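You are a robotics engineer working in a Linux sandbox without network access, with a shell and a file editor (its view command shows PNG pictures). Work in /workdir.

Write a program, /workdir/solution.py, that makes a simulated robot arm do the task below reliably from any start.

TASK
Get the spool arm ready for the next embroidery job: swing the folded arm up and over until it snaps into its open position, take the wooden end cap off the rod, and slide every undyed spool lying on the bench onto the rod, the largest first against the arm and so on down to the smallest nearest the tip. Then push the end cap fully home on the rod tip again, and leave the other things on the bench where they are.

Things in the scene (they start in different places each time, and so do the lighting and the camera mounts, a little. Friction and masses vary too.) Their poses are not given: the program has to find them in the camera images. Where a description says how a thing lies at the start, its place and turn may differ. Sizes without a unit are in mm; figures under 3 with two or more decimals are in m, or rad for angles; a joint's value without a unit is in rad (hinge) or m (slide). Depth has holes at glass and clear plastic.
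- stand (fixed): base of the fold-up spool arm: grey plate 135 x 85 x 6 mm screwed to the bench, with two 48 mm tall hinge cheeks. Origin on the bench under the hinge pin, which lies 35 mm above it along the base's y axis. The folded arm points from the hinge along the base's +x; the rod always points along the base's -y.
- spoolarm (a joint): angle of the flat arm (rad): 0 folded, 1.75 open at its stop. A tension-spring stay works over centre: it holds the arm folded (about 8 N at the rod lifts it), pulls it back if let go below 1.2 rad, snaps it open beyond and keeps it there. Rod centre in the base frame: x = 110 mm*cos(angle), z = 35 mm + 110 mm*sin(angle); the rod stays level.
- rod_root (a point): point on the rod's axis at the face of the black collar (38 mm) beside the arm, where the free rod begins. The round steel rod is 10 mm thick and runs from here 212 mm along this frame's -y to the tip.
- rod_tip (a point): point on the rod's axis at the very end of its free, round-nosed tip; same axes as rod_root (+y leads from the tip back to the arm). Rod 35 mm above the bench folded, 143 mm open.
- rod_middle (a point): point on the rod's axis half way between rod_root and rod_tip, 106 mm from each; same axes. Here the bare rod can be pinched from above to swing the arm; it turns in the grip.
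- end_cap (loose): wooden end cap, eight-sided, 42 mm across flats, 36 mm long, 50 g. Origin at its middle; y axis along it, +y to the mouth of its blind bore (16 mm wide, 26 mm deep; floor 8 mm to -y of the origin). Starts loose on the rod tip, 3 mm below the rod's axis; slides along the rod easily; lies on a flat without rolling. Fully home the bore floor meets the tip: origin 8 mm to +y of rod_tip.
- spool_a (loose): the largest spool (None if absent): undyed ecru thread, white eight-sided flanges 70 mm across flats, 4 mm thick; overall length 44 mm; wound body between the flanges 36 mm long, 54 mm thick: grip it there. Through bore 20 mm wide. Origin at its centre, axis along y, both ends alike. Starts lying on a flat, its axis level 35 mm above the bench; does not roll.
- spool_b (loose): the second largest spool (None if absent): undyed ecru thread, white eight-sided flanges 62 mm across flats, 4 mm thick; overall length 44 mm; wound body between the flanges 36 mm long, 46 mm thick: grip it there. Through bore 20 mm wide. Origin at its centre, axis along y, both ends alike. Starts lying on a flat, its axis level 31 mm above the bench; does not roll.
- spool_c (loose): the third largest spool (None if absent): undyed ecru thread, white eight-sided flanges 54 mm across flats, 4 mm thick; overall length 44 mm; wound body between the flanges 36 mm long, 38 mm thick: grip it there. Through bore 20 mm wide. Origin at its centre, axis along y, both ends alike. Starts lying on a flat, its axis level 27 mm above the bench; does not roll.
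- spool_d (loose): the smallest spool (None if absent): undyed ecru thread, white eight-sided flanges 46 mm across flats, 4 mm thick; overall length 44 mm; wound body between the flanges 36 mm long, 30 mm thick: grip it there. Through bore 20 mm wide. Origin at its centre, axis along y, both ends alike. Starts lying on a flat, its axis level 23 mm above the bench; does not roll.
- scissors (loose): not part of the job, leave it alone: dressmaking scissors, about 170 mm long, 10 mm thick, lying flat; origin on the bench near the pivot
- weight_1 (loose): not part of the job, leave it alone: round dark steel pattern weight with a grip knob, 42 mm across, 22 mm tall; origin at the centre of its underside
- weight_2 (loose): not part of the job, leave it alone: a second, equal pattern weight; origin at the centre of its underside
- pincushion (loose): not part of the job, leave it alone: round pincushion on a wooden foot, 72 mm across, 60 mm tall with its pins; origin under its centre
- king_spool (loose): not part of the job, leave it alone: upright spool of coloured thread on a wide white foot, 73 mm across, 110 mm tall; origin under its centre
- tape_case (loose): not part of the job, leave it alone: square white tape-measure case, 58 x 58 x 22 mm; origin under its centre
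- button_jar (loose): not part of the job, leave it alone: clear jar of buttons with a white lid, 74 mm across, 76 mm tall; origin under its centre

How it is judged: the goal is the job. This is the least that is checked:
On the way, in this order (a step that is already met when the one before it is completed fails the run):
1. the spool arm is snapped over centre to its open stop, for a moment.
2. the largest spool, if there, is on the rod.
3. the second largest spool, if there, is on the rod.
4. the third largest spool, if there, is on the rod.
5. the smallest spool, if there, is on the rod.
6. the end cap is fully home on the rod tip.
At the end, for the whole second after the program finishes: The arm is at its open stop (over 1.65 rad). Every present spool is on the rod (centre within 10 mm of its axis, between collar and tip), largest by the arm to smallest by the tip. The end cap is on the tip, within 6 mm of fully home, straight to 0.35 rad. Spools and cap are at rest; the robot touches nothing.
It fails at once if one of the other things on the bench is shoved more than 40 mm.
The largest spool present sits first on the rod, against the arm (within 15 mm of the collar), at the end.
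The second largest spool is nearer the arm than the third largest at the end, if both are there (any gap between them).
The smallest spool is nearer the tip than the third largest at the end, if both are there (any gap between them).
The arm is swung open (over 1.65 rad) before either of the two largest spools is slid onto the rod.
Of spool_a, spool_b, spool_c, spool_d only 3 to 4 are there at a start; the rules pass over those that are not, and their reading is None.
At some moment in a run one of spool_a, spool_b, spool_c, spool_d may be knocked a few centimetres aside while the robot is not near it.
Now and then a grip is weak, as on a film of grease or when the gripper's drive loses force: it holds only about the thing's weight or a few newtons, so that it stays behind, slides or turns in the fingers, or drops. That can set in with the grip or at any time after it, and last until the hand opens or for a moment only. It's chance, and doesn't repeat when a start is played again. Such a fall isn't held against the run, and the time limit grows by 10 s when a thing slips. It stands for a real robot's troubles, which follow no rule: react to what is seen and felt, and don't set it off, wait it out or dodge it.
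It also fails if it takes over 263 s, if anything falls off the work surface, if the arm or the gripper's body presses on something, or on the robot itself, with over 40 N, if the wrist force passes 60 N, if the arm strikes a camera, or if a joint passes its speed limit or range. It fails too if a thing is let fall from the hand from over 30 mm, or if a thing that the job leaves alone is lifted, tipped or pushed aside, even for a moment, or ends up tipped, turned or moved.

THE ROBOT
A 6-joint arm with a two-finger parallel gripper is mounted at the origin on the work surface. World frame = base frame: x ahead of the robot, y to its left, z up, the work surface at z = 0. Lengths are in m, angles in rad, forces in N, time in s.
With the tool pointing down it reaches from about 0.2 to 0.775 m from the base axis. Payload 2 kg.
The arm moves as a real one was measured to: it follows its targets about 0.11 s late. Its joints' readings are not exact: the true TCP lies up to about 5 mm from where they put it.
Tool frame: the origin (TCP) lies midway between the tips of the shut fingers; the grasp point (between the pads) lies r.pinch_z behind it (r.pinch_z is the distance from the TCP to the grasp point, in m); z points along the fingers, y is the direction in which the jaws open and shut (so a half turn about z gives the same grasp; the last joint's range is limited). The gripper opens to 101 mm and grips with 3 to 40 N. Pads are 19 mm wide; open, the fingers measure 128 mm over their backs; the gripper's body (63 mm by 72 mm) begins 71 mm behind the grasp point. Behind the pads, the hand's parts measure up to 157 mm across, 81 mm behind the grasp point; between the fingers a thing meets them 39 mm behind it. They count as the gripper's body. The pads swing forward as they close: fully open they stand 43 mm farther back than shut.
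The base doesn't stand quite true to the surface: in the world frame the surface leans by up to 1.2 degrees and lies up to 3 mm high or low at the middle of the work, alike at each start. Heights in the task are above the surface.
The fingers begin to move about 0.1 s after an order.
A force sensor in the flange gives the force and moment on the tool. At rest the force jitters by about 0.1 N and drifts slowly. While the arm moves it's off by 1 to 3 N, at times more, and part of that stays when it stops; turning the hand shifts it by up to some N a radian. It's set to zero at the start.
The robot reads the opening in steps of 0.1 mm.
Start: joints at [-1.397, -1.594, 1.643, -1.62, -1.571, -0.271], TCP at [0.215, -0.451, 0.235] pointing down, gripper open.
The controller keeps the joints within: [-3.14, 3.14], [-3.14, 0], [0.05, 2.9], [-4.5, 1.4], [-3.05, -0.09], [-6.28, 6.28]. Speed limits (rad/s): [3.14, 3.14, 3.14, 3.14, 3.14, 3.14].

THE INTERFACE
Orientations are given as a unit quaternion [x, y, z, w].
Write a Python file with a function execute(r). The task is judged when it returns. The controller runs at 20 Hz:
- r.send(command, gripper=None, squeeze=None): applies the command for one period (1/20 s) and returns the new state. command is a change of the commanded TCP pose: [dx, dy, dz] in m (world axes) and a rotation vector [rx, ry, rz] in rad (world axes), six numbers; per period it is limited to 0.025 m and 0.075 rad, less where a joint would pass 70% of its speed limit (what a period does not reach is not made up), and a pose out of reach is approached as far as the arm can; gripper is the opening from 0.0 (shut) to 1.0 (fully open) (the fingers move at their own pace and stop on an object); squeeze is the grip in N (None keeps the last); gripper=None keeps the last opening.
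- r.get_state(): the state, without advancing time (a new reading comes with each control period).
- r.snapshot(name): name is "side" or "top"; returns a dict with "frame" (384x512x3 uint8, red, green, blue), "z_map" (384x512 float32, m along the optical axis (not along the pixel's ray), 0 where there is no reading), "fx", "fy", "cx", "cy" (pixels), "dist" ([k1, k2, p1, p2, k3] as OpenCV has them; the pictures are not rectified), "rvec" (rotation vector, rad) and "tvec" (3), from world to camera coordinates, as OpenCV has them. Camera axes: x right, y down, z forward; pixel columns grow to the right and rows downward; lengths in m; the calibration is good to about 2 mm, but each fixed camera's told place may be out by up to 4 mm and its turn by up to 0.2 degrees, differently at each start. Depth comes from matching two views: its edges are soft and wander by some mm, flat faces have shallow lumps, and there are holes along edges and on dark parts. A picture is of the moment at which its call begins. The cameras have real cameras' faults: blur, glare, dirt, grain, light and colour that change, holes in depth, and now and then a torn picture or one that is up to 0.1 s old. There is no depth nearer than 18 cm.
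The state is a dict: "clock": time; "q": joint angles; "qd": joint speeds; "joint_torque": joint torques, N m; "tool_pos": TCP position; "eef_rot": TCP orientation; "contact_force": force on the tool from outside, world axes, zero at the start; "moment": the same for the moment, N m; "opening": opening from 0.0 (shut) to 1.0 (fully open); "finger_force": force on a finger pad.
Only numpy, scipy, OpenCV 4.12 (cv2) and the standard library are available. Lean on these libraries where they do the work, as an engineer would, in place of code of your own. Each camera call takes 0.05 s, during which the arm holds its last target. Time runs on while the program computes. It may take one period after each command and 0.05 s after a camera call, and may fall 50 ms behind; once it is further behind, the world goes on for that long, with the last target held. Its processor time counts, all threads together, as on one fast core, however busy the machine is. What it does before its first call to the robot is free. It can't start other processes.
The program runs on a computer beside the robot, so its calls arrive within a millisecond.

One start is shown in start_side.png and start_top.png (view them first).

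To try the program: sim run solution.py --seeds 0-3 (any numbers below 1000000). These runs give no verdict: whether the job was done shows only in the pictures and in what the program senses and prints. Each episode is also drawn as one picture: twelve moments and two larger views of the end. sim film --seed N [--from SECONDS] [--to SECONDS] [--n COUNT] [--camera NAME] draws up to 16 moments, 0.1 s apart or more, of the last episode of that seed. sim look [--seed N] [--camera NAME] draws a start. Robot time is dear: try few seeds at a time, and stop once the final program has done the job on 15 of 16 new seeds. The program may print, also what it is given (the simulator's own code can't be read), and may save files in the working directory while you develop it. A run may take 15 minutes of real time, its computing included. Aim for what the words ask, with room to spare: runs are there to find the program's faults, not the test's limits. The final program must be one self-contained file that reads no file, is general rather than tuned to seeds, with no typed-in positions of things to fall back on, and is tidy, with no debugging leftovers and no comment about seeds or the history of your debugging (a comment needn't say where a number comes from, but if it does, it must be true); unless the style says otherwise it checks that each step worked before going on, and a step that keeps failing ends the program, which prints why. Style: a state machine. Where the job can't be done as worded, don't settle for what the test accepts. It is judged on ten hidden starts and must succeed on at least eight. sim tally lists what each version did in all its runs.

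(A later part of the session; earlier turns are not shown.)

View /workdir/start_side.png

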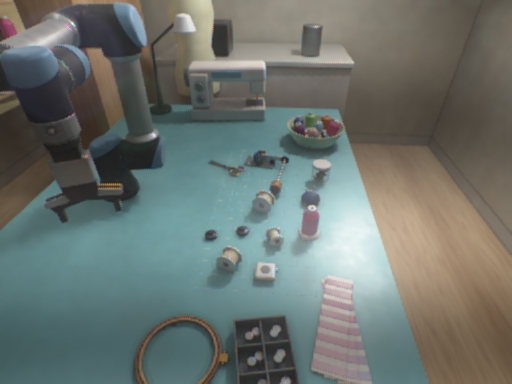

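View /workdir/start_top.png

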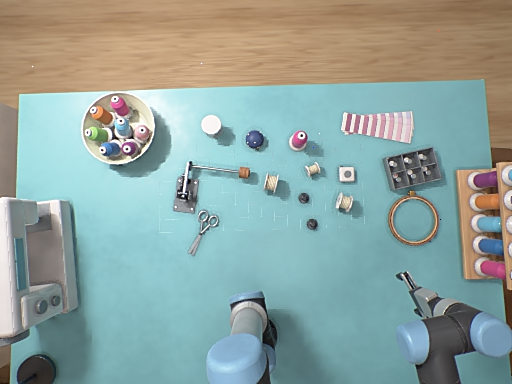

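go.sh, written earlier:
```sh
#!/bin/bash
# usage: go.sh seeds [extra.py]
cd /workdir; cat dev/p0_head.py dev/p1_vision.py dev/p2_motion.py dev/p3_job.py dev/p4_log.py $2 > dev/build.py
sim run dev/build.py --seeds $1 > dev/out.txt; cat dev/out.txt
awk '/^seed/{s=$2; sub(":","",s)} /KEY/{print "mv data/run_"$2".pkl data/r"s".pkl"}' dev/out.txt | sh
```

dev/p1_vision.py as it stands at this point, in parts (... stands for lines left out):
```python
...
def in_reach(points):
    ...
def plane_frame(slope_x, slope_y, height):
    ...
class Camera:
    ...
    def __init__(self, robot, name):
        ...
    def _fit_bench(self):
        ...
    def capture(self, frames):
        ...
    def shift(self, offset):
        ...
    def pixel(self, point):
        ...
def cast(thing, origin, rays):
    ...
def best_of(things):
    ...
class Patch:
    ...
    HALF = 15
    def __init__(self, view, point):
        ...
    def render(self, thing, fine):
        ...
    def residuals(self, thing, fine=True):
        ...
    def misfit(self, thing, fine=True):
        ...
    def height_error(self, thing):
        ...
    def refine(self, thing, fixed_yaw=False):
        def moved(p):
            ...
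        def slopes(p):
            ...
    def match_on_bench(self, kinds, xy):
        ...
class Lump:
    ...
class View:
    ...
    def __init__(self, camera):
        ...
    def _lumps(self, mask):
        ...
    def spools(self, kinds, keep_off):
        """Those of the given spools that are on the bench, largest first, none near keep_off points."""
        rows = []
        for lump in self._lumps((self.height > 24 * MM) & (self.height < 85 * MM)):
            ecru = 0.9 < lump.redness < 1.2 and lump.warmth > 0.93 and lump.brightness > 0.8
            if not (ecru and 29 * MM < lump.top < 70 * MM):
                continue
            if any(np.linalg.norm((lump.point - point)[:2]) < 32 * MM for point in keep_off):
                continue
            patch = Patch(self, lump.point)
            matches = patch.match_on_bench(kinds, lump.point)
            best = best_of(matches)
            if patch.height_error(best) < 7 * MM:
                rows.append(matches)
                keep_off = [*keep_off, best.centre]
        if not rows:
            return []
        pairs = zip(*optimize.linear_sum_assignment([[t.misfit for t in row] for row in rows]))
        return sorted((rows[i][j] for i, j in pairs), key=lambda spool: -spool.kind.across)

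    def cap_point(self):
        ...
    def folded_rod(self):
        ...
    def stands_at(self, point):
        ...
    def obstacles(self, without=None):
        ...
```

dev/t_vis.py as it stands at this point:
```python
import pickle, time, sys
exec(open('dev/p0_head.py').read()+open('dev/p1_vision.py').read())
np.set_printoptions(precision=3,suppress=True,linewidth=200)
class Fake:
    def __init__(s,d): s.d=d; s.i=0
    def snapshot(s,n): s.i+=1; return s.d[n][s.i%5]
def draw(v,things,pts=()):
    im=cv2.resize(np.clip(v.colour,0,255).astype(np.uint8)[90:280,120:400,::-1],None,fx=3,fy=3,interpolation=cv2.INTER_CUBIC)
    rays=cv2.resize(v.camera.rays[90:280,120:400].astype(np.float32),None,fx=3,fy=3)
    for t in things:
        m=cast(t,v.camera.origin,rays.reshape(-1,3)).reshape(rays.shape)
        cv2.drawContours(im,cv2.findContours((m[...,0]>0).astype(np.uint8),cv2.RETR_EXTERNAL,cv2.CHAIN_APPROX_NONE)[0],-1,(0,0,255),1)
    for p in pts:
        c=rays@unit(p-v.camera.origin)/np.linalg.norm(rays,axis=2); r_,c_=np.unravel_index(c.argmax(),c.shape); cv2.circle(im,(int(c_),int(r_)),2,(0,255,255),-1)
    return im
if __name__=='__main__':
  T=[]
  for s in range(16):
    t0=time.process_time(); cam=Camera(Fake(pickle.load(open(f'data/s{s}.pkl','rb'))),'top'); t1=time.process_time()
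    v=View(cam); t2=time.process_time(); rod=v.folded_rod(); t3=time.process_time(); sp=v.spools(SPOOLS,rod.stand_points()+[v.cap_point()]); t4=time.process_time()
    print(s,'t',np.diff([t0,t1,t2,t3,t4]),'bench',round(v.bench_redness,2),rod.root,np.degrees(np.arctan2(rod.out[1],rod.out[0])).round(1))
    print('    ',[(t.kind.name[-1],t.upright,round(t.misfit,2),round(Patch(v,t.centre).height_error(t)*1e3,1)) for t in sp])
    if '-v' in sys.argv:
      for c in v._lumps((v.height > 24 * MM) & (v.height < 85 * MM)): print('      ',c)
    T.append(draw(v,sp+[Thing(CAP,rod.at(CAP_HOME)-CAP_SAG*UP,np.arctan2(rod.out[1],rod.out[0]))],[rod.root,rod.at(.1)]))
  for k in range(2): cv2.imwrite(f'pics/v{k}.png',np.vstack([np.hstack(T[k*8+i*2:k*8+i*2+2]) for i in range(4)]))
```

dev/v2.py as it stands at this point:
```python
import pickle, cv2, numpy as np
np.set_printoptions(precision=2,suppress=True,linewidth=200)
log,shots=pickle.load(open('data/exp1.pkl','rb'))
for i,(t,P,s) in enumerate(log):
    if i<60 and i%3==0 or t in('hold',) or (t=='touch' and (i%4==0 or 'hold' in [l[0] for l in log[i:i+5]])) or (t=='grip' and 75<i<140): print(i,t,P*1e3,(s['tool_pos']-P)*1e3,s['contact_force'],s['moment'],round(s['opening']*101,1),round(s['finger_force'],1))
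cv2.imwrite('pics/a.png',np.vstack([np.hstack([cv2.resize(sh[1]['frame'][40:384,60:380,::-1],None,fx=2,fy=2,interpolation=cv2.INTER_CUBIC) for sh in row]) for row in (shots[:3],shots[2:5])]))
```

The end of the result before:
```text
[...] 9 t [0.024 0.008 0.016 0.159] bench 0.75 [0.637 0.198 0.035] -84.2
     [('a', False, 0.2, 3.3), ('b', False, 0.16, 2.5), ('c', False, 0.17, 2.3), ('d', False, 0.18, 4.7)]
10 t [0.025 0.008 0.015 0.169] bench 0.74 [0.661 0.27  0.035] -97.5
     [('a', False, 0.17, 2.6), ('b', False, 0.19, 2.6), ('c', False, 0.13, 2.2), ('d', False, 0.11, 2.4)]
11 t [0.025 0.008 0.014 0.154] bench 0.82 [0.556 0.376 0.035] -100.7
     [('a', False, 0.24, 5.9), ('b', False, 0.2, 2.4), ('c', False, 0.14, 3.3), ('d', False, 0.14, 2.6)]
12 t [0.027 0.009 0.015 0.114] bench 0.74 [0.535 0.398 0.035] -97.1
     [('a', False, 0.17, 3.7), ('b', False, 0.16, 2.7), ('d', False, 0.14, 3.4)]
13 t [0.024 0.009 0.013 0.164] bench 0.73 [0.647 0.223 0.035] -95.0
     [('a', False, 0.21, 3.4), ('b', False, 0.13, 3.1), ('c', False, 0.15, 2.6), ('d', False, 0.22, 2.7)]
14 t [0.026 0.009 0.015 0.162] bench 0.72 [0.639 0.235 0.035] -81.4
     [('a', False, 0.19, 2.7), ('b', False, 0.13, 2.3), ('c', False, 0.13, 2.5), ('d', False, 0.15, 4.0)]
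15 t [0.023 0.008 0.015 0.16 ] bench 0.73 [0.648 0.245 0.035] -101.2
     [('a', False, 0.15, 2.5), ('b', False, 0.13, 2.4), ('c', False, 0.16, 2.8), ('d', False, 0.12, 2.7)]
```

```bash
cd /workdir; sed -i 's/patch.height_error(best) < 7 \* MM/patch.height_error(best) < 11 * MM/' dev/p1_vision.py; time dev/go.sh 0
```

```text
seed 0: ran (145.17 s, 1.17 s of it while the program computed)
  peaks (forces smoothed over 0.04 s; joint_speed as a share of its limit): {'wrist_N': 18.58, 'joint_speed': 0.56}
  printed:
       0.2 s  found spool_a, spool_b, spool_c, spool_d
      10.7 s  DBG bench [[390.1, -270.1, -0.6], [640.0, -220.0, -1.2], [420.1, -0.0, -1.0]]
      23.2 s  DBG offsets -6.8 -7.7 shift [-6.6 -0.6  0. ]
      29.5 s  DBG give 3.3
      34.2 s  DBG open rod aside 0.3 above -0.5
      34.7 s  the arm is open
      37.1 s  DBG cap width 44.0
      39.2 s  the cap is off
      42.0 s  DBG put down [ 0.37  -0.07   0.002] 1.607338414366062
      43.1 s  end_cap is laid on the bench
      45.3 s  DBG look open True cap_off True [ 0.374 -0.071  0.036] [('a', [453.0, -336.0], 54, False, 0.2), ('b', [582.0, -361.0], 73, False, 0.14), ('c', [492.0, -87.0], 103, False, 0.18), ('d', [699.0, -100.0], 101, False, 0.13)]
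      45.3 s  DBG grasp spool_a [144.   0.   0.] w 54 o 78 room 22 -> thread_spool
      48.7 s  pick failed: the hand met something on its way to spool_a
      51.8 s  DBG look open True cap_off True [ 0.374 -0.071  0.036] [('a', [387.0, -326.0], 54, False, 0.25), ('b', [582.0, -361.0], 73, False, 0.13), ('c', [492.0, -87.0], 102, False, 0.18), ('d', [699.0, -100.0], 101, False, 0.14)]
      51.8 s  DBG grasp spool_a [144.   0.   0.] w 54 o 78 room 21 -> thread_spool
      57.6 s  DBG grip 53.7
      66.9 s  DBG seat 2.9 [-2.9 -9.2  0.8]
      68.5 s  spool_a is on the rod
      71.4 s  DBG look open True cap_off True [ 0.375 -0.071  0.036] [('b', [582.0, -361.0], 73, False, 0.14), ('c', [492.0, -87.0], 102, False, 0.18), ('d', [699.0, -100.0], 101, False, 0.14)]
      71.4 s  DBG grasp spool_b [163.   0.   0.] w 46 o 70 room 17 -> thread_spool
      76.9 s  DBG grip 45.7
      86.2 s  DBG seat -7.3 [-2.8 -9.3  2.2]
      87.9 s  spool_b is on the rod
      90.4 s  DBG look open True cap_off True [ 0.375 -0.071  0.036] [('c', [492.0, -87.0], 102, False, 0.19), ('d', [699.0, -100.0], 101, False, 0.12)]
      90.4 s  DBG grasp spool_c [192.   0.   0.] w 38 o 62 room 22 -> thread_spool
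      96.2 s  DBG grip 37.8
     103.2 s  DBG seat -0.0 [-3.5 -9.2  1.7]
     104.8 s  spool_c is on the rod
     107.2 s  DBG look open True cap_off True [ 0.374 -0.071  0.036] [('d', [699.0, -100.0], 101, False, 0.13)]
     107.2 s  DBG grasp spool_d [191.   0.   0.] w 30 o 54 room 50 -> thread_spool
     113.5 s  DBG grip 29.6
     120.3 s  DBG seat -0.5 [-2.8 -9.5  0.9]
     121.8 s  spool_d is on the rod
     124.5 s  DBG look open True cap_off True [ 0.374 -0.071  0.036] []
     124.5 s  DBG grasp end_cap [169.   0.   0.] w 42 o 66 room 17 -> fit_cap
     129.7 s  DBG grip 41.7
     135.1 s  DBG seat -0.3 [-1.7 -7.3 -0.5]
     141.0 s  the cap is home (to -1.5 mm)
     143.5 s  DBG look open True cap_off False [0.484 0.02  0.155] []
     143.5 s  done: the arm is open, the spools are on the rod and the cap is home
    KEY 2.15944
seed 0 drawn, picture: /workdir/pics/film_18_0.png
1 run

real	2m43.287s
user	0m0.031s
sys	0m0.007s
```

View /workdir/pics/film_18_0.png

```bash
cd /workdir; cat > dev/show.py <<'E'
import pickle,sys,numpy as np
np.set_printoptions(precision=1,suppress=True,linewidth=200)
log,shots=pickle.load(open(f'/workdir/data/r{sys.argv[1]}.pkl','rb'))
a,b=float(sys.argv[2]),float(sys.argv[3]); k=int(sys.argv[4]) if len(sys.argv)>4 else 1
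for s in [s for s in log if a<=s['clock']<=b][::k]: print('%.2f'%s['clock'],s['tool_pos']*1e3,s['contact_force'],'%.1f %.1f'%(s['opening']*101,s['finger_force']))
E
python3 dev/show.py 0 23 29.6 3; python3 dev/show.py 0 47.5 49; python3 dev/show.py 0 76 87 3
```

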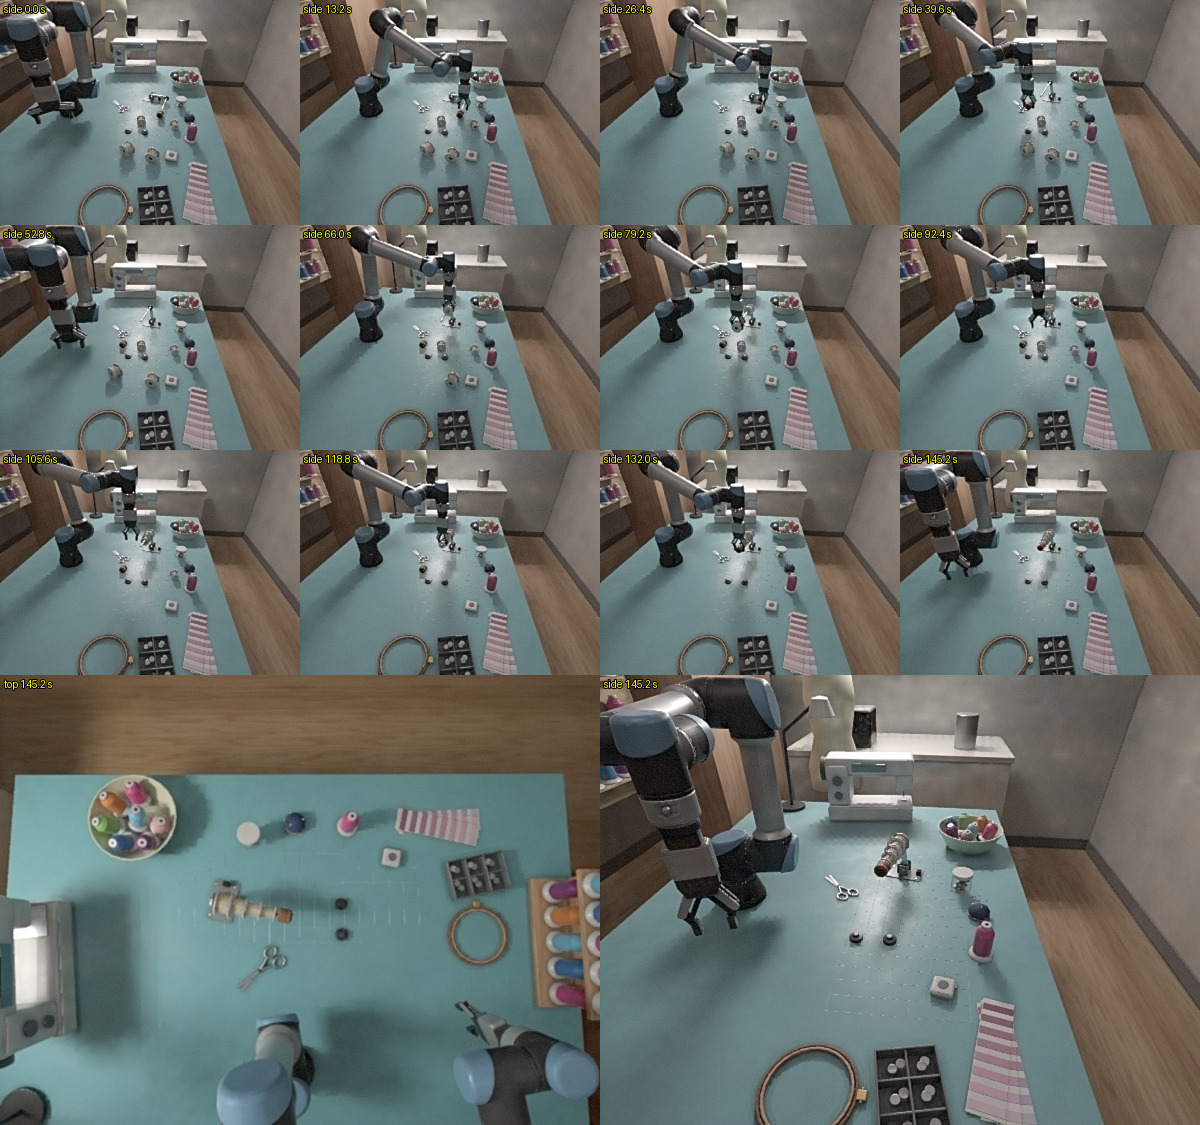

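```text
23.02 [643.8 179.7  22.7] [ 1.7 -9.2  3.1] 18.0 3.7
23.17 [643.5 178.   22.7] [ 4.6 -2.5 -0.5] 18.0 0.0
23.32 [643.3 177.   22.7] [ 5.  -1.2 -0.3] 18.0 0.0
23.47 [641.  165.8  22.5] [ 4.4 -2.9 -0.1] 18.0 0.0
23.62 [638.5 152.2  22.4] [ 4.2 -3.4 -0.9] 18.0 0.0
23.77 [638.  149.8  22.4] [ 4.2 -2.3  0.2] 18.0 0.0
23.92 [637.  144.9  21.8] [ 5.1 -1.7 -0.6] 18.0 0.0
24.07 [633.9 128.9  19.8] [ 4.2 -1.2 -1.4] 18.0 0.0
24.22 [629.9 107.9  17.3] [ 5.6 -1.9  0.9] 18.0 0.0
24.37 [626.6  91.   15.2] [ 4.4 -3.   0.6] 18.0 0.0
24.52 [625.5  85.4  14.6] [ 3.7 -2.1 -0. ] 18.0 0.0
24.67 [625.4  85.1  14.5] [ 3.9 -1.1 -0.1] 18.0 0.0
24.82 [625.4  85.1  14.5] [ 3.8 -1.1 -0. ] 13.0 0.0
24.97 [625.6  85.1  14.7] [ 4.4 -1.6  1.8] 8.8 24.0
25.12 [625.6  85.1  14.8] [ 4.7 -2.   0.8] 8.8 23.9
25.27 [625.5  85.1  15. ] [ 9.5 -2.2 -8.8] 8.8 22.7
25.42 [625.5  85.   16.5] [10.6 -1.8 -8.7] 8.8 22.7
25.57 [625.4  85.   19.3] [10.2 -3.  -9.9] 8.8 22.6
25.72 [625.3  85.   23.2] [ 8.5 -1.9 -8.1] 8.8 22.6
25.87 [624.8  85.   27.9] [ 9.2 -2.3 -9.2] 8.8 22.4
26.02 [624.   85.1  33.5] [ 9.1 -2.1 -8. ] 8.8 22.3
26.17 [622.8  85.3  39.8] [ 9.5 -2.4 -9.4] 8.8 22.1
26.32 [621.1  85.6  46.7] [ 9.6 -2.6 -8.2] 8.8 21.9
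26.47 [618.8  85.9  54. ] [11.4 -2.6 -7.2] 8.8 21.8
26.62 [615.8  86.4  61.6] [10.5 -2.3 -6.9] 8.8 21.8
26.77 [612.2  87.   69.4] [12.2 -3.  -5.4] 8.8 21.7
26.92 [607.8  87.8  77.1] [12.7 -2.1 -4.2] 8.8 21.6
27.07 [602.6  88.7  84.7] [14.4 -2.7 -2.6] 8.8 21.5
27.22 [596.9  89.7  91.9] [13.8 -2.2 -0.3] 8.8 21.5
27.37 [590.5  90.9  98.7] [14.2 -3.5  1.9] 8.8 21.5
27.52 [583.5  92.2 104.9] [14.9 -2.3  4.9] 8.8 21.5
27.67 [576.2  93.5 110.5] [13.8 -3.3  6.4] 8.8 21.5
27.82 [568.7  94.9 115.4] [13.9 -3.1  9.2] 8.8 21.6
27.97 [561.   96.4 119.6] [12.5 -4.6 11.7] 8.8 21.6
28.12 [552.9  97.9 122.7] [10.  -2.8 11.4] 8.8 21.7
28.27 [544.9  99.4 124.9] [ 7.2 -2.9  8.9] 8.8 21.7
28.42 [537.3 100.9 126.4] [ 5.6 -2.5  7.5] 8.8 21.7
28.57 [530.2 102.3 127.3] [ 5.7 -2.9  4. ] 8.8 21.6
28.72 [523.7 103.5 127.6] [ 5.2 -1.1  1.7] 8.8 21.5
28.87 [518.1 104.6 127.6] [ 2.9 -1.4 -0.3] 8.8 21.4
29.02 [513.4 105.6 127.4] [ 4.1 -1.1 -1.8] 8.8 21.5
29.17 [509.7 106.3 127.1] [ 3.9 -2.2 -3.1] 8.8 21.6
29.32 [507.1 106.8 126.8] [ 3.5 -1.4 -3.5] 8.8 21.6
29.47 [505.7 107.1 126.5] [ 3.6 -1.2 -3.6] 8.8 21.7
47.54 [ 452.4 -337.6  100.1] [ 6.9 -5.8 -1.6] 78.0 0.0
47.59 [ 452.4 -337.4   86.5] [ 6.5 -6.7  0.1] 78.0 0.0
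47.64 [ 452.3 -337.2   74.3] [ 6.8 -6.7 -0.8] 78.0 0.0
47.69 [ 452.3 -336.9   64.3] [ 6.6 -5.2 -1.2] 78.0 0.0
47.74 [ 452.2 -336.7   56.6] [ 6.9 -4.8 -1. ] 78.0 0.0
47.79 [ 452.2 -336.6   51.9] [ 7.4 -5.9 -1.6] 78.0 0.0
47.84 [ 452.3 -336.6   49.6] [ 7.1 -5.2  0. ] 78.0 0.0
47.89 [ 452.3 -336.7   48.8] [ 7.9 -5.2  0.5] 78.0 0.0
47.94 [ 452.4 -336.7   48.5] [ 7.7 -5.4  0.6] 78.0 0.0
47.99 [ 452.4 -336.8   48.5] [ 7.7 -5.3  0.4] 78.0 0.0
48.04 [ 452.5 -336.8   48.4] [ 7.6 -5.6  0.8] 78.0 0.0
48.09 [ 452.5 -336.8   48.2] [ 7.2 -5.7  0.1] 78.0 0.0
48.14 [ 452.5 -336.8   47.6] [ 6.3 -5.8  0.2] 78.0 0.0
48.19 [ 452.5 -336.8   46.9] [ 6.7 -6.   0.2] 78.0 0.0
48.24 [ 452.5 -336.8   46.2] [ 6.3 -6.2  0.4] 78.0 0.0
48.29 [ 452.5 -336.8   45.5] [ 6.7 -6.   0.4] 78.0 0.0
48.34 [ 452.5 -336.8   44.7] [ 6.7 -5.9  0.2] 78.0 0.0
48.39 [ 452.5 -336.8   44. ] [ 6.9 -5.5  0.3] 78.0 0.0
48.44 [ 452.5 -336.8   43.2] [ 7.4 -5.5  4.7] 78.0 2.4
48.49 [ 452.8 -337.    42.9] [ 7.8 -4.5 12.7] 78.0 6.0
48.54 [ 453.1 -337.2   42.7] [ 7.7 -4.5 15.4] 78.2 7.7
48.59 [ 452.9 -337.    43.4] [ 6.4 -5.7  2. ] 78.0 0.8
48.64 [ 452.8 -337.    44.2] [ 7.  -5.9 -0.4] 78.0 0.0
48.69 [ 452.8 -337.    44.6] [ 7.2 -5.2  0.3] 78.0 0.0
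48.74 [ 452.8 -337.    44.8] [ 7.2 -5.   0.1] 78.0 0.0
48.79 [ 452.8 -337.    44.9] [ 7.  -5.  -0.1] 78.0 0.0
48.84 [ 452.8 -337.    44.9] [ 7.2 -4.8  0.5] 78.0 0.0
48.89 [ 452.8 -337.    44.9] [ 7.1 -4.9  0.4] 83.0 0.0
48.94 [ 452.8 -337.    44.9] [ 7.1 -5.   0.1] 88.6 0.0
48.99 [ 452.8 -337.    44.9] [ 7.1 -4.9  0.4] 91.9 0.0
76.03 [ 582.1 -361.3   12.3] [ 4.2 -3.1  0.4] 70.0 0.0
76.18 [ 582.1 -361.3   10. ] [ 4.9 -3.3 -0.2] 70.0 0.0
76.33 [ 582.1 -361.3    7.8] [ 5.  -2.8  0.4] 70.0 0.0
76.48 [ 582.1 -361.2    5.6] [ 5.4 -3.  -0. ] 70.0 0.0
76.63 [ 582.1 -361.3    5.1] [ 4.9 -3.1 -0. ] 70.0 0.0
76.78 [ 582.1 -361.3    5.1] [ 4.7 -3.  -0.2] 52.3 0.0
76.93 [ 582.2 -361.3    5.2] [ 4.7 -3.1  1.6] 45.7 15.7
77.08 [ 581.9 -361.1    7.4] [ 4.4 -3.2 -2. ] 45.7 15.3
77.23 [ 582.1 -361.4   15.6] [ 5.2 -2.  -0.1] 45.7 15.3
77.38 [ 582.  -361.3   16.9] [ 5.3 -2.8 -1.7] 45.7 15.3
77.53 [ 581.6 -361.2   24.6] [ 4.9 -3.  -2.4] 45.7 15.3
77.68 [ 581.7 -361.7   49.7] [ 4.2 -3.  -1.7] 45.7 15.3
77.83 [ 581.4 -361.1   78.2] [ 4.7 -4.4 -0.7] 45.7 15.3
77.98 [ 575.2 -345.1   93.6] [ 6.  -5.  -1.3] 45.7 15.3
78.13 [ 561.5 -308.    98. ] [ 4.8 -3.3 -1.1] 45.7 15.3
78.28 [ 542.7 -256.9  102.5] [ 6.  -3.1 -1.8] 45.7 15.3
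78.43 [ 521.5 -199.3  107.5] [ 5.5 -4.  -0.6] 45.7 15.3
78.58 [ 500.5 -142.7  112.2] [ 5.1 -3.6  0.7] 45.7 15.3
78.73 [482.6 -94.9 116.2] [ 4.6  0.2 -1.8] 45.7 15.3
78.88 [470.6 -63.2 118.8] [ 4.8 -0.9 -0.6] 45.7 15.3
79.03 [466.8 -53.1 119.7] [ 4.5 -2.7 -0.9] 45.7 15.3
79.18 [466.6 -51.6 119.6] [ 4.1 -3.1 -1.2] 45.7 15.3
79.33 [468.8 -40.2 119.7] [ 5.7 -3.5 -1. ] 45.7 15.3
79.48 [471.5 -25.8 119.9] [ 4.6 -1.2 -1.5] 45.7 15.3
79.63 [472.1 -23.1 119.9] [ 4.4 -2.8 -1. ] 45.7 15.3
79.78 [472.2 -22.3 119.9] [ 4.6 -3.5 -0.5] 45.7 15.3
79.93 [472.6 -20.6 120. ] [ 4.1 -2.5 -1.2] 45.7 15.3
80.08 [472.9 -18.8 120. ] [ 4.8 -3.1 -1.5] 45.7 15.3
80.23 [473.3 -17.1 120. ] [ 4.4 -3.1 -1.5] 45.7 15.3
80.38 [473.6 -15.3 120. ] [ 5.4 -2.3 -1.2] 45.7 15.3
80.53 [473.9 -13.5 120.1] [ 5.  -2.9 -1.2] 45.7 15.3
80.68 [474.3 -11.8 120.1] [ 4.4 -2.7 -1.7] 45.7 15.3
80.83 [474.6 -10.  120.1] [ 4.1 -2.4 -1.7] 45.7 15.3
80.98 [475.   -8.2 120.1] [ 4.6 -2.9 -0.8] 45.7 15.3
81.13 [475.3  -6.5 120.1] [ 4.2 -3.  -1.9] 45.7 15.3
81.28 [475.5  -5.3 120.2] [ 4.2 -2.8 -0.7] 45.7 15.3
81.43 [476.6   0.2 120.2] [ 4.5 -2.3 -1.4] 45.7 15.3
81.58 [478.2   8.2 120.3] [ 5.  -2.6 -0.8] 45.7 15.3
81.73 [479.7  16.3 120.4] [ 4.6 -2.2 -0.9] 45.7 15.3
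81.88 [481.3  24.4 120.6] [ 4.9 -2.8 -1.9] 45.7 15.3
82.03 [482.9  32.5 120.6] [ 4.7 -3.5 -2.5] 45.7 15.3
82.18 [484.5  40.6 120.7] [ 4.2 -2.8 -1. ] 45.7 15.3
82.33 [486.   48.6 120.9] [ 4.8 -2.4 -1.3] 45.7 15.3
82.48 [487.6  56.7 120.9] [ 4.1 -4.2 -0.1] 45.7 15.3
82.63 [489.2  64.8 121.1] [ 3.8 -2.6 -1.4] 45.7 15.3
82.78 [490.8  72.9 121.2] [ 4.5 -4.  -2.3] 45.7 15.3
82.93 [492.3  81.  121.3] [ 4.5 -3.1 -2.5] 45.7 15.3
83.08 [493.9  89.1 121.4] [ 4.7 -2.5 -1.5] 45.7 15.3
83.23 [495.5  97.2 121.5] [ 5.6 -3.2 -2. ] 45.7 15.3
83.38 [497.1 105.3 121.6] [ 4.4 -2.8 -2.1] 45.7 15.3
83.53 [498.6 113.4 121.7] [ 4.5 -2.2 -0.7] 45.7 15.3
83.68 [500.2 121.5 121.8] [ 4.2 -3.2 -0.9] 45.7 15.3
83.83 [501.8 129.6 121.9] [ 4.6 -3.  -1.5] 45.7 15.3
83.98 [503.2 136.7 122. ] [ 4.5 -2.3 -1.1] 45.7 15.3
84.13 [503.4 138.2 122. ] [ 4.3 -2.4 -1.9] 45.7 15.3
84.28 [503.7 139.5 122. ] [ 4.8 -2.6 -1.4] 45.7 15.3
84.43 [504.  140.9 122. ] [ 4.6 -2.2 -1. ] 45.7 15.3
84.58 [504.3 142.4 122. ] [ 3.6 -2.6 -1. ] 45.7 15.3
84.73 [504.6 143.9 122.1] [ 4.2 -2.9 -1.5] 45.7 15.3
84.88 [504.8 145.2 122.1] [ 3.8 -5.8 -0.4] 45.7 15.4
85.03 [505.1 146.5 122.1] [ 3.9 -6.5 -0.9] 45.7 15.2
85.18 [505.4 148.  122.1] [ 4.  -4.8 -0.7] 45.7 15.0
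85.33 [505.7 149.5 122.1] [ 4.  -5.2 -0.9] 45.7 14.8
85.48 [506.  150.9 122.2] [ 4.3 -5.4 -1.3] 45.7 14.8
85.63 [506.3 152.4 122.2] [ 4.2 -6.  -0.9] 45.7 14.8
85.78 [506.6 153.9 122.2] [ 4.  -5.1 -0.6] 45.7 14.8
85.93 [506.8 154.9 122.2] [  2.1 -10.8  -0.1] 45.7 14.9
86.08 [506.8 154.7 122.1] [ 3.3 -7.9 -0.6] 45.7 14.8
86.23 [506.7 154.5 122.1] [ 4.6 -2.4 -1.8] 45.7 14.9
86.38 [506.7 154.5 121.4] [ 5.  -2.3 -1.4] 45.7 14.9
86.53 [506.7 154.5 119.7] [ 3.4 -2.2  7.5] 45.7 15.8
86.68 [506.7 154.5 120. ] [ 4.9 -2.5 -1.3] 45.7 14.9
86.83 [506.6 154.5 120.1] [ 4.6 -2.7 -1.1] 45.7 14.9
86.98 [506.7 154.5 120.2] [ 4.2 -2.3  0.4] 57.1 0.0
```

```bash
cd /workdir; sim film --seed 0 --from 45 --to 49 --n 12 --camera side; time dev/go.sh 5-8
```

```text
picture: /workdir/pics/part_0_0.png
seed 5: stopped at 180.70 s: the program stopped with an error, or used up its computing time (180.7 s, 1.55 s of it while the program computed)
  peaks (forces smoothed over 0.04 s; joint_speed as a share of its limit): {'wrist_N': 22.87, 'joint_speed': 0.48}
  printed:
    Traceback (most recent call last):
      File "/workdir/dev/build.py", line 1150, in execute
        pickle.dump((rec.log,rec.shots),open(f'/workdir/data/run_{key}.pkl','wb'))
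        ~~~~~~~~~~~^^^^^^^^^^^^^^^^^^^^^^^^^^^^^^^^^^^^^^^^^^^^^^^^^^^^^^^^^^^^^^^
    OSError: [Errno 27] File too large
       0.2 s  found spool_a, spool_b, spool_c, spool_d
      11.2 s  DBG bench [[460.0, -240.0, -2.6], [650.0, -120.0, -3.2], [400.1, 190.0, -2.7]]
      23.6 s  DBG offsets -2.7 -4.7 shift [-1.7  0.2  0. ]
      27.9 s  DBG look open False cap_off False [ 0.618 -0.019  0.047] [('a', [602.0, -222.0], 78, False, 0.19), ('b', [453.0, -137.0], 112, False, 0.15), ('c', [487.0, 6.0], 88, False, 0.15), ('d', [706.0, 13.0], 79, False, 0.14)]
      27.9 s  DBG grasp spool_c [178.   0.   0.] w 38 o 62 room 59 -> put_down
      34.2 s  DBG grip 37.8
      38.0 s  DBG put down [ 0.38  -0.04   0.009] 0.02540174251968938
      39.2 s  spool_c is laid on the bench
      41.5 s  DBG look open False cap_off False [ 0.618 -0.019  0.048] [('a', [603.0, -222.0], 78, False, 0.2), ('b', [452.0, -137.0], 112, False, 0.14), ('c', [379.0, -40.0], 83, False, 0.14), ('d', [706.0, 13.0], 79, False, 0.14)]
      50.3 s  DBG give 3.4
      55.0 s  DBG open rod aside 0.2 above -0.4
      55.5 s  the arm is open
      57.9 s  DBG cap width 44.0
      60.0 s  the cap is off
      63.1 s  DBG put down [ 0.3   -0.14   0.002] 1.5852148341399825
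      64.2 s  end_cap is laid on the bench
      66.1 s  DBG look open True cap_off True [ 0.306 -0.14   0.038] [('a', [602.0, -222.0], 79, False, 0.21), ('b', [453.0, -137.0], 112, False, 0.15), ('c', [379.0, -40.0], 83, False, 0.13), ('d', [724.0, -25.0], 76, False, 0.44)]
      66.1 s  DBG grasp spool_a [169.   0.   0.] w 54 o 78 room 20 -> thread_spool
      72.0 s  DBG grip 53.7
      81.0 s  DBG seat 0.6 [-1.5 -7.8  1.3]
      82.5 s  spool_a is on the rod
      85.1 s  DBG look open True cap_off True [ 0.306 -0.14   0.037] [('b', [453.0, -137.0], 112, False, 0.15), ('c', [379.0, -40.0], 83, False, 0.12), ('d', [724.0, -25.0], 77, False, 0.44)]
      85.1 s  DBG grasp spool_b [202.   0.   0.] w 46 o 70 room 22 -> thread_spool
      91.0 s  DBG grip 45.9
      99.0 s  DBG seat -1.1 [-2.  -8.7  1.7]
     100.6 s  spool_b is on the rod
     103.4 s  DBG look open True cap_off True [ 0.306 -0.14   0.037] [('c', [379.0, -40.0], 83, False, 0.14), ('d', [724.0, -25.0], 76, False, 0.43)]
     103.4 s  DBG grasp spool_c [173.   0.   0.] w 38 o 62 room 53 -> thread_spool
     109.3 s  DBG grip 37.9
     116.7 s  DBG seat -1.7 [-0.9 -8.1  0.8]
     118.2 s  spool_c is on the rod
     120.8 s  DBG look open True cap_off True [ 0.306 -0.14   0.037] [('d', [724.0, -25.0], 76, False, 0.42)]
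     120.8 s  DBG grasp spool_d [256.   0.   0.] w 44 o 60 room 22 -> put_down
     126.6 s  DBG grip 43.9
     127.3 s  put_down failed: it slipped out of the fingers
     131.4 s  DBG look open True cap_off True [ 0.306 -0.14   0.038] [('d', [724.0, -26.0], 76, False, 0.43)]
     131.4 s  DBG grasp spool_d [256.   0.   0.] w 44 o 60 room 22 -> put_down
     137.1 s  DBG grip 43.8
     140.6 s  DBG put down [ 0.65  -0.03   0.015] -0.03076764815863192
     141.8 s  spool_d is laid on the bench
     144.6 s  DBG look open True cap_off True [ 0.306 -0.14   0.037] [('d', [650.0, -31.0], 85, False, 0.14)]
     144.6 s  DBG grasp spool_d [175.   0.   0.] w 30 o 54 room 57 -> thread_spool
     150.8 s  DBG grip 29.6
     157.6 s  DBG seat -1.2 [-2.6 -8.5  1. ]
     159.1 s  spool_d is on the rod
     161.7 s  DBG look open True cap_off True [ 0.306 -0.14   0.038] []
     161.7 s  DBG grasp end_cap [175.   0.   0.] w 42 o 66 room 54 -> fit_cap
     166.6 s  DBG grip 41.7
     172.2 s  DBG seat -0.4 [-0.9 -7.  -0.5]
     178.1 s  the cap is home (to -1.7 mm)
     180.4 s  DBG look open True cap_off False [ 0.491 -0.008  0.154] []
     180.4 s  done: the arm is open, the spools are on the rod and the cap is home
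    KEY 2.16041
seed 6: ran (137.77 s, 1.17 s of it while the program computed)
  peaks (forces smoothed over 0.04 s; joint_speed as a share of its limit): {'wrist_N': 17.71, 'joint_speed': 0.5}
  printed:
       0.2 s  found spool_a, spool_c, spool_d
      10.2 s  DBG bench [[330.0, -330.0, 0.6], [630.1, -240.0, 0.2], [380.1, -10.0, 1.8]]
      22.8 s  DBG offsets -2.5 -5.6 shift [-1.1  1.5  0. ]
      26.8 s  DBG look open False cap_off False [ 0.574 -0.018  0.043] [('a', [443.0, -291.0], 87, False, 0.19), ('c', [556.0, -302.0], 75, False, 0.17), ('d', [486.0, -23.0], 111, False, 0.11)]
      26.8 s  DBG grasp spool_d [201.   0.   0.] w 30 o 54 room 19 -> put_down
      32.8 s  DBG grip 29.6
      36.5 s  DBG put down [ 0.49  -0.11   0.007] 0.02274205555542145
      37.7 s  spool_d is laid on the bench
      40.0 s  DBG look open False cap_off False [ 0.575 -0.018  0.041] [('a', [443.0, -291.0], 86, False, 0.2), ('c', [555.0, -302.0], 76, False, 0.17), ('d', [490.0, -111.0], 88, False, 0.14)]
      48.6 s  DBG give 3.2
      53.4 s  DBG open rod aside 0.3 above -0.5
      53.9 s  the arm is open
      56.3 s  DBG cap width 44.2
      58.4 s  the cap is off
      61.1 s  DBG put down [ 0.38  -0.09   0.002] 1.6504558614205984
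      62.2 s  end_cap is laid on the bench
      64.4 s  DBG look open True cap_off True [ 0.385 -0.092  0.036] [('a', [443.0, -291.0], 87, False, 0.2), ('c', [555.0, -302.0], 75, False, 0.16), ('d', [490.0, -111.0], 86, False, 0.14)]
      64.4 s  DBG grasp spool_a [177.   0.   0.] w 54 o 78 room 23 -> thread_spool
      69.6 s  DBG grip 54.0
      78.2 s  DBG seat 3.7 [-1.  -8.3  1.6]
      79.8 s  spool_a is on the rod
      82.3 s  DBG look open True cap_off True [ 0.386 -0.092  0.037] [('c', [556.0, -302.0], 75, False, 0.17), ('d', [489.0, -111.0], 88, False, 0.14)]
      82.3 s  DBG grasp spool_c [165.   0.   0.] w 38 o 62 room 18 -> thread_spool
      87.9 s  DBG grip 37.8
      91.3 s  DBG enter contact at 0.1 f 4.6 -0.3 5.2
      96.7 s  DBG seat 4.3 [-0.6 -8.5  0.1]
      98.2 s  spool_c is on the rod
     100.8 s  DBG look open True cap_off True [ 0.385 -0.091  0.037] [('d', [489.0, -110.0], 88, False, 0.13)]
     100.8 s  DBG grasp spool_d [178.   0.   0.] w 30 o 54 room 39 -> thread_spool
     106.5 s  DBG grip 29.6
     113.5 s  DBG seat 0.2 [-0.2 -7.7  0.1]
     115.1 s  spool_d is on the rod
     117.5 s  DBG look open True cap_off True [ 0.385 -0.092  0.037] []
     117.5 s  DBG grasp end_cap [177.   0.   0.] w 42 o 66 room 20 -> fit_cap
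     122.7 s  DBG grip 41.7
     127.9 s  DBG seat 0.8 [ 0.2 -8.8 -1.4]
     133.8 s  the cap is home (to -1.9 mm)
     136.1 s  DBG look open True cap_off False [ 0.445 -0.012  0.152] []
     136.1 s  done: the arm is open, the spools are on the rod and the cap is home
    KEY 2.18715
seed 7: ran (139.42 s, 0.97 s of it while the program computed)
  peaks (forces smoothed over 0.04 s; joint_speed as a share of its limit): {'wrist_N': 16.44, 'joint_speed': 0.51}
  printed:
       0.2 s  found spool_a, spool_b, spool_c, spool_d
      10.9 s  DBG bench [[440.1, -280.0, -3.4], [650.1, -110.0, -4.1], [440.1, 50.0, -2.9]]
      22.8 s  DBG offsets -0.9 -0.8 shift [-0.8  1.9  0. ]
      29.1 s  DBG give 3.3
      33.9 s  DBG open rod aside 0.3 above -0.6
      34.4 s  the arm is open
      36.8 s  DBG cap width 44.0
      38.8 s  the cap is off
      41.8 s  DBG put down [0.4   0.02  0.002] 1.1893047921750277
      42.9 s  end_cap is laid on the bench
      45.1 s  DBG look open True cap_off True [0.407 0.018 0.037] [('a', [517.0, -44.0], 94, False, 0.19), ('b', [512.0, -159.0], 76, False, 0.76), ('c', [475.0, -191.0], 147, False, 0.89), ('d', [686.0, -200.0], 74, False, 0.13)]
      45.1 s  DBG grasp spool_a [184.   0.   0.] w 54 o 78 room 52 -> thread_spool
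      51.4 s  DBG grip 54.0
      59.8 s  DBG seat 1.2 [-1.7 -7.2  1.7]
      61.4 s  spool_a is on the rod
      64.5 s  DBG look open True cap_off True [0.407 0.019 0.036] [('b', [512.0, -159.0], 77, False, 0.82), ('c', [479.0, -187.0], -11, True, 0.95), ('d', [686.0, -200.0], 74, False, 0.12)]
      64.5 s  DBG grasp spool_b [167.   0. -10.] w 46 o 70 room 6 -> thread_spool
      71.5 s  DBG grip 47.7
      79.4 s  DBG seat 2.3 [-2.9 -8.   0.4]
      80.9 s  spool_b is on the rod
      83.9 s  DBG look open True cap_off True [0.407 0.018 0.037] [('c', [484.0, -196.0], 154, False, 0.13), ('d', [686.0, -200.0], 74, False, 0.12)]
      83.9 s  DBG grasp spool_c [244.   0.   0.] w 38 o 62 room 24 -> thread_spool
      89.5 s  DBG grip 37.6
      97.5 s  DBG seat -0.3 [-1.3 -7.   1.5]
      99.0 s  spool_c is on the rod
     101.8 s  DBG look open True cap_off True [0.407 0.018 0.037] [('d', [686.0, -200.0], 73, False, 0.12)]
     101.8 s  DBG grasp spool_d [163.   0.   0.] w 30 o 54 room 21 -> thread_spool
     107.7 s  DBG grip 29.6
     114.4 s  DBG seat 0.5 [-1.  -8.3 -0.6]
     115.9 s  spool_d is on the rod
     118.3 s  DBG look open True cap_off True [0.406 0.018 0.037] []
     118.3 s  DBG grasp end_cap [174.   0.   0.] w 42 o 66 room 17 -> fit_cap
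     123.9 s  DBG grip 41.7
     129.4 s  DBG seat -0.3 [-1.4 -7.7  0.5]
     135.2 s  the cap is home (to -1.4 mm)
     137.8 s  DBG look open True cap_off False [0.51  0.049 0.151] []
     137.8 s  done: the arm is open, the spools are on the rod and the cap is home
    KEY 2.18178
seed 8: ran (142.11 s, 0.96 s of it while the program computed)
  peaks (forces smoothed over 0.04 s; joint_speed as a share of its limit): {'wrist_N': 16.77, 'joint_speed': 0.6}
  printed:
       0.2 s  found spool_a, spool_b, spool_c, spool_d
      11.3 s  DBG bench [[380.0, -290.0, -5.6], [640.1, -70.0, -6.1], [470.2, 60.0, -5.7]]
      23.9 s  DBG offsets -2.9 -5.7 shift [-1.8  1.7  0. ]
      30.1 s  DBG give 3.1
      35.0 s  DBG open rod aside 0.1 above -0.6
      35.5 s  the arm is open
      37.9 s  DBG cap width 44.2
      39.9 s  the cap is off
      42.6 s  DBG put down [ 0.6   -0.02   0.002] 1.584211672900457
      43.7 s  end_cap is laid on the bench
      46.3 s  DBG look open True cap_off True [ 0.605 -0.018  0.033] [('a', [637.0, -229.0], 85, False, 0.21), ('b', [480.0, -50.0], 93, False, 0.18), ('c', [582.0, -143.0], 94, False, 0.15), ('d', [417.0, -123.0], 65, False, 0.12)]
      46.3 s  DBG grasp spool_a [175.   0.   0.] w 54 o 78 room 20 -> thread_spool
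      52.5 s  DBG grip 53.9
      61.9 s  DBG seat 0.7 [-0.8 -7.8  1. ]
      63.5 s  spool_a is on the rod
      66.7 s  DBG look open True cap_off True [ 0.605 -0.02   0.034] [('b', [480.0, -50.0], 92, False, 0.19), ('c', [582.0, -143.0], 95, False, 0.15), ('d', [417.0, -124.0], 64, False, 0.12)]
      66.7 s  DBG grasp spool_b [182.   0.   0.] w 46 o 70 room 39 -> thread_spool
      72.9 s  DBG grip 46.1
      81.1 s  DBG seat -1.5 [ 0.4 -9.2  1. ]
      82.6 s  spool_b is on the rod
      85.8 s  DBG look open True cap_off True [ 0.604 -0.02   0.034] [('c', [582.0, -143.0], 94, False, 0.15), ('d', [417.0, -124.0], 64, False, 0.11)]
      85.8 s  DBG grasp spool_c [184.   0.   0.] w 38 o 62 room 23 -> thread_spool
      91.9 s  DBG grip 37.8
      99.2 s  DBG seat 0.1 [ 0.2 -9.7  0.4]
     100.7 s  spool_c is on the rod
     103.6 s  DBG look open True cap_off True [ 0.605 -0.019  0.035] [('d', [417.0, -124.0], 64, False, 0.11)]
     103.6 s  DBG grasp spool_d [154.   0.   0.] w 30 o 54 room 52 -> thread_spool
     109.3 s  DBG grip 29.6
     116.0 s  DBG seat -1.1 [ 0.9 -8.6 -0.7]
     117.6 s  spool_d is on the rod
     120.6 s  DBG look open True cap_off True [ 0.605 -0.019  0.035] []
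     120.6 s  DBG grasp end_cap [187.   0.   0.] w 42 o 66 room 58 -> fit_cap
     126.5 s  DBG grip 41.7
     131.9 s  DBG seat -0.7 [ 1.3 -7.6 -0.4]
     137.8 s  the cap is home (to -1.7 mm)
     140.5 s  DBG look open True cap_off False [0.547 0.073 0.146] []
     140.5 s  done: the arm is open, the spools are on the rod and the cap is home
    KEY 2.21284
seed 5 drawn, picture: /workdir/pics/film_22_5.png
seed 6 drawn, picture: /workdir/pics/film_22_6.png
seed 7 drawn, picture: /workdir/pics/film_22_7.png
seed 8 drawn, picture: /workdir/pics/film_22_8.png
4 run

real	3m23.041s
user	0m0.031s
sys	0m0.009s
```

View /workdir/pics/part_0_0.png

```bash
cd /workdir; sim tally; wc -l dev/build.py dev/p*.py; cat > dev/looks.py <<'E'
import sys; sys.argv+=['']; exec(open('dev/t_vis.py').read().split("if __name__")[0])
def views(seed):
    log,shots=pickle.load(open(f'data/r{seed}.pkl','rb'))
    class F:
        i=-1
        def snapshot(s,n): s.i+=1; return shots[s.i][1]
    f=F(); cam=Camera(f,'top'); out=[]
    while f.i+5<len(shots): out.append((shots[f.i+1][0],View(cam)))
    return out
if __name__=='__main__':
  T=[]
  for seed,ks in ((7,(1,2)),(0,(1,2))):
    V=views(seed); rod=V[0][1].folded_rod()
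    for k in ks:
        t,v=V[k]; sp=v.spools(SPOOLS[(k-1 if seed==7 else 0):],rod.stand_points()+[v.cap_point()]); T.append(draw(v,sp))
  cv2.imwrite('pics/a.png',np.vstack([np.hstack(T[:2]),np.hstack(T[2:])]))
E
python3 dev/looks.py
```

View /workdir/pics/a.png

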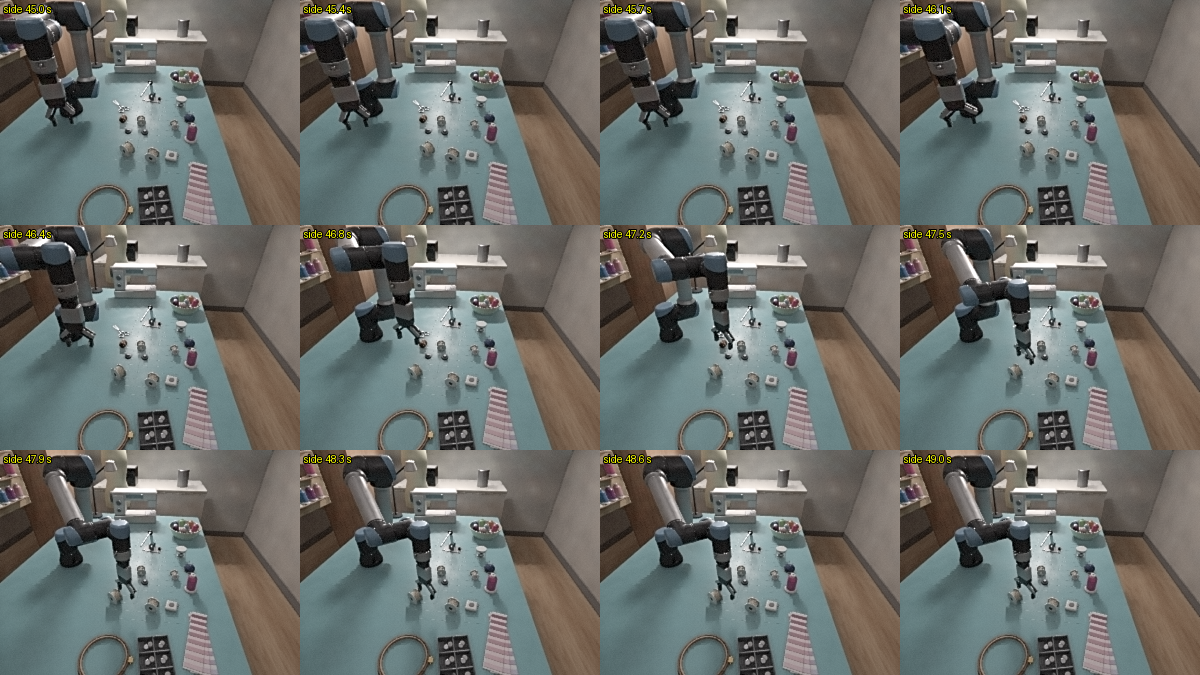

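```text
version 1, dev/grab.py: 4 runs, on seeds 0-3; peak wrist force 0 N, highest fall 0 mm, largest shift of a thing to be left alone 0 mm
version 2, dev/grab.py: 12 runs, on seeds 4-15; peak wrist force 0 N, highest fall 0 mm, largest shift of a thing to be left alone 0 mm
version 3, dev/exp1.py: 1 runs, on seeds 0; peak wrist force 54 N, highest fall 0 mm, largest shift of a thing to be left alone 0 mm
version 4, dev/build.py: 5 runs, on seeds 0,5-8; peak wrist force 23 N, highest fall 0 mm, largest shift of a thing to be left alone 0 mm
The program as it stands hasn't run.
  1150 dev/build.py
   111 dev/p0_head.py
   256 dev/p1_vision.py
   308 dev/p2_motion.py
   459 dev/p3_job.py
    16 dev/p4_log.py
  2300 total
```

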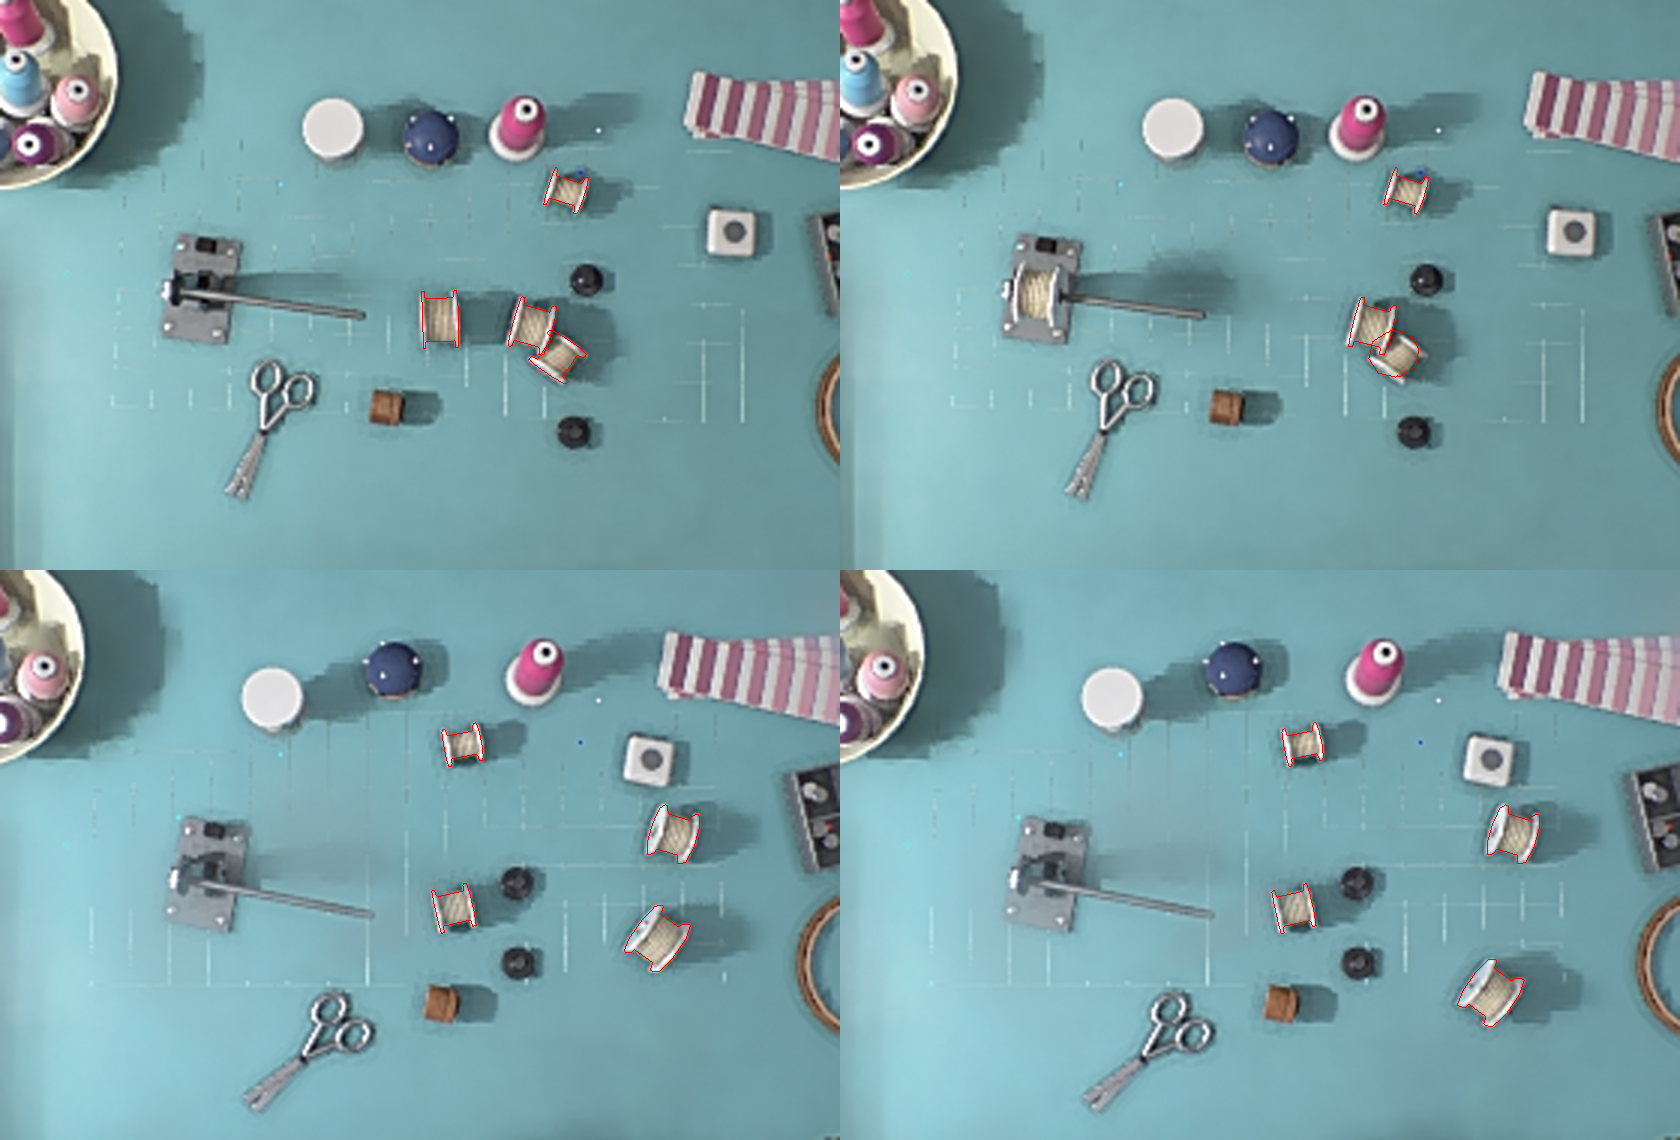

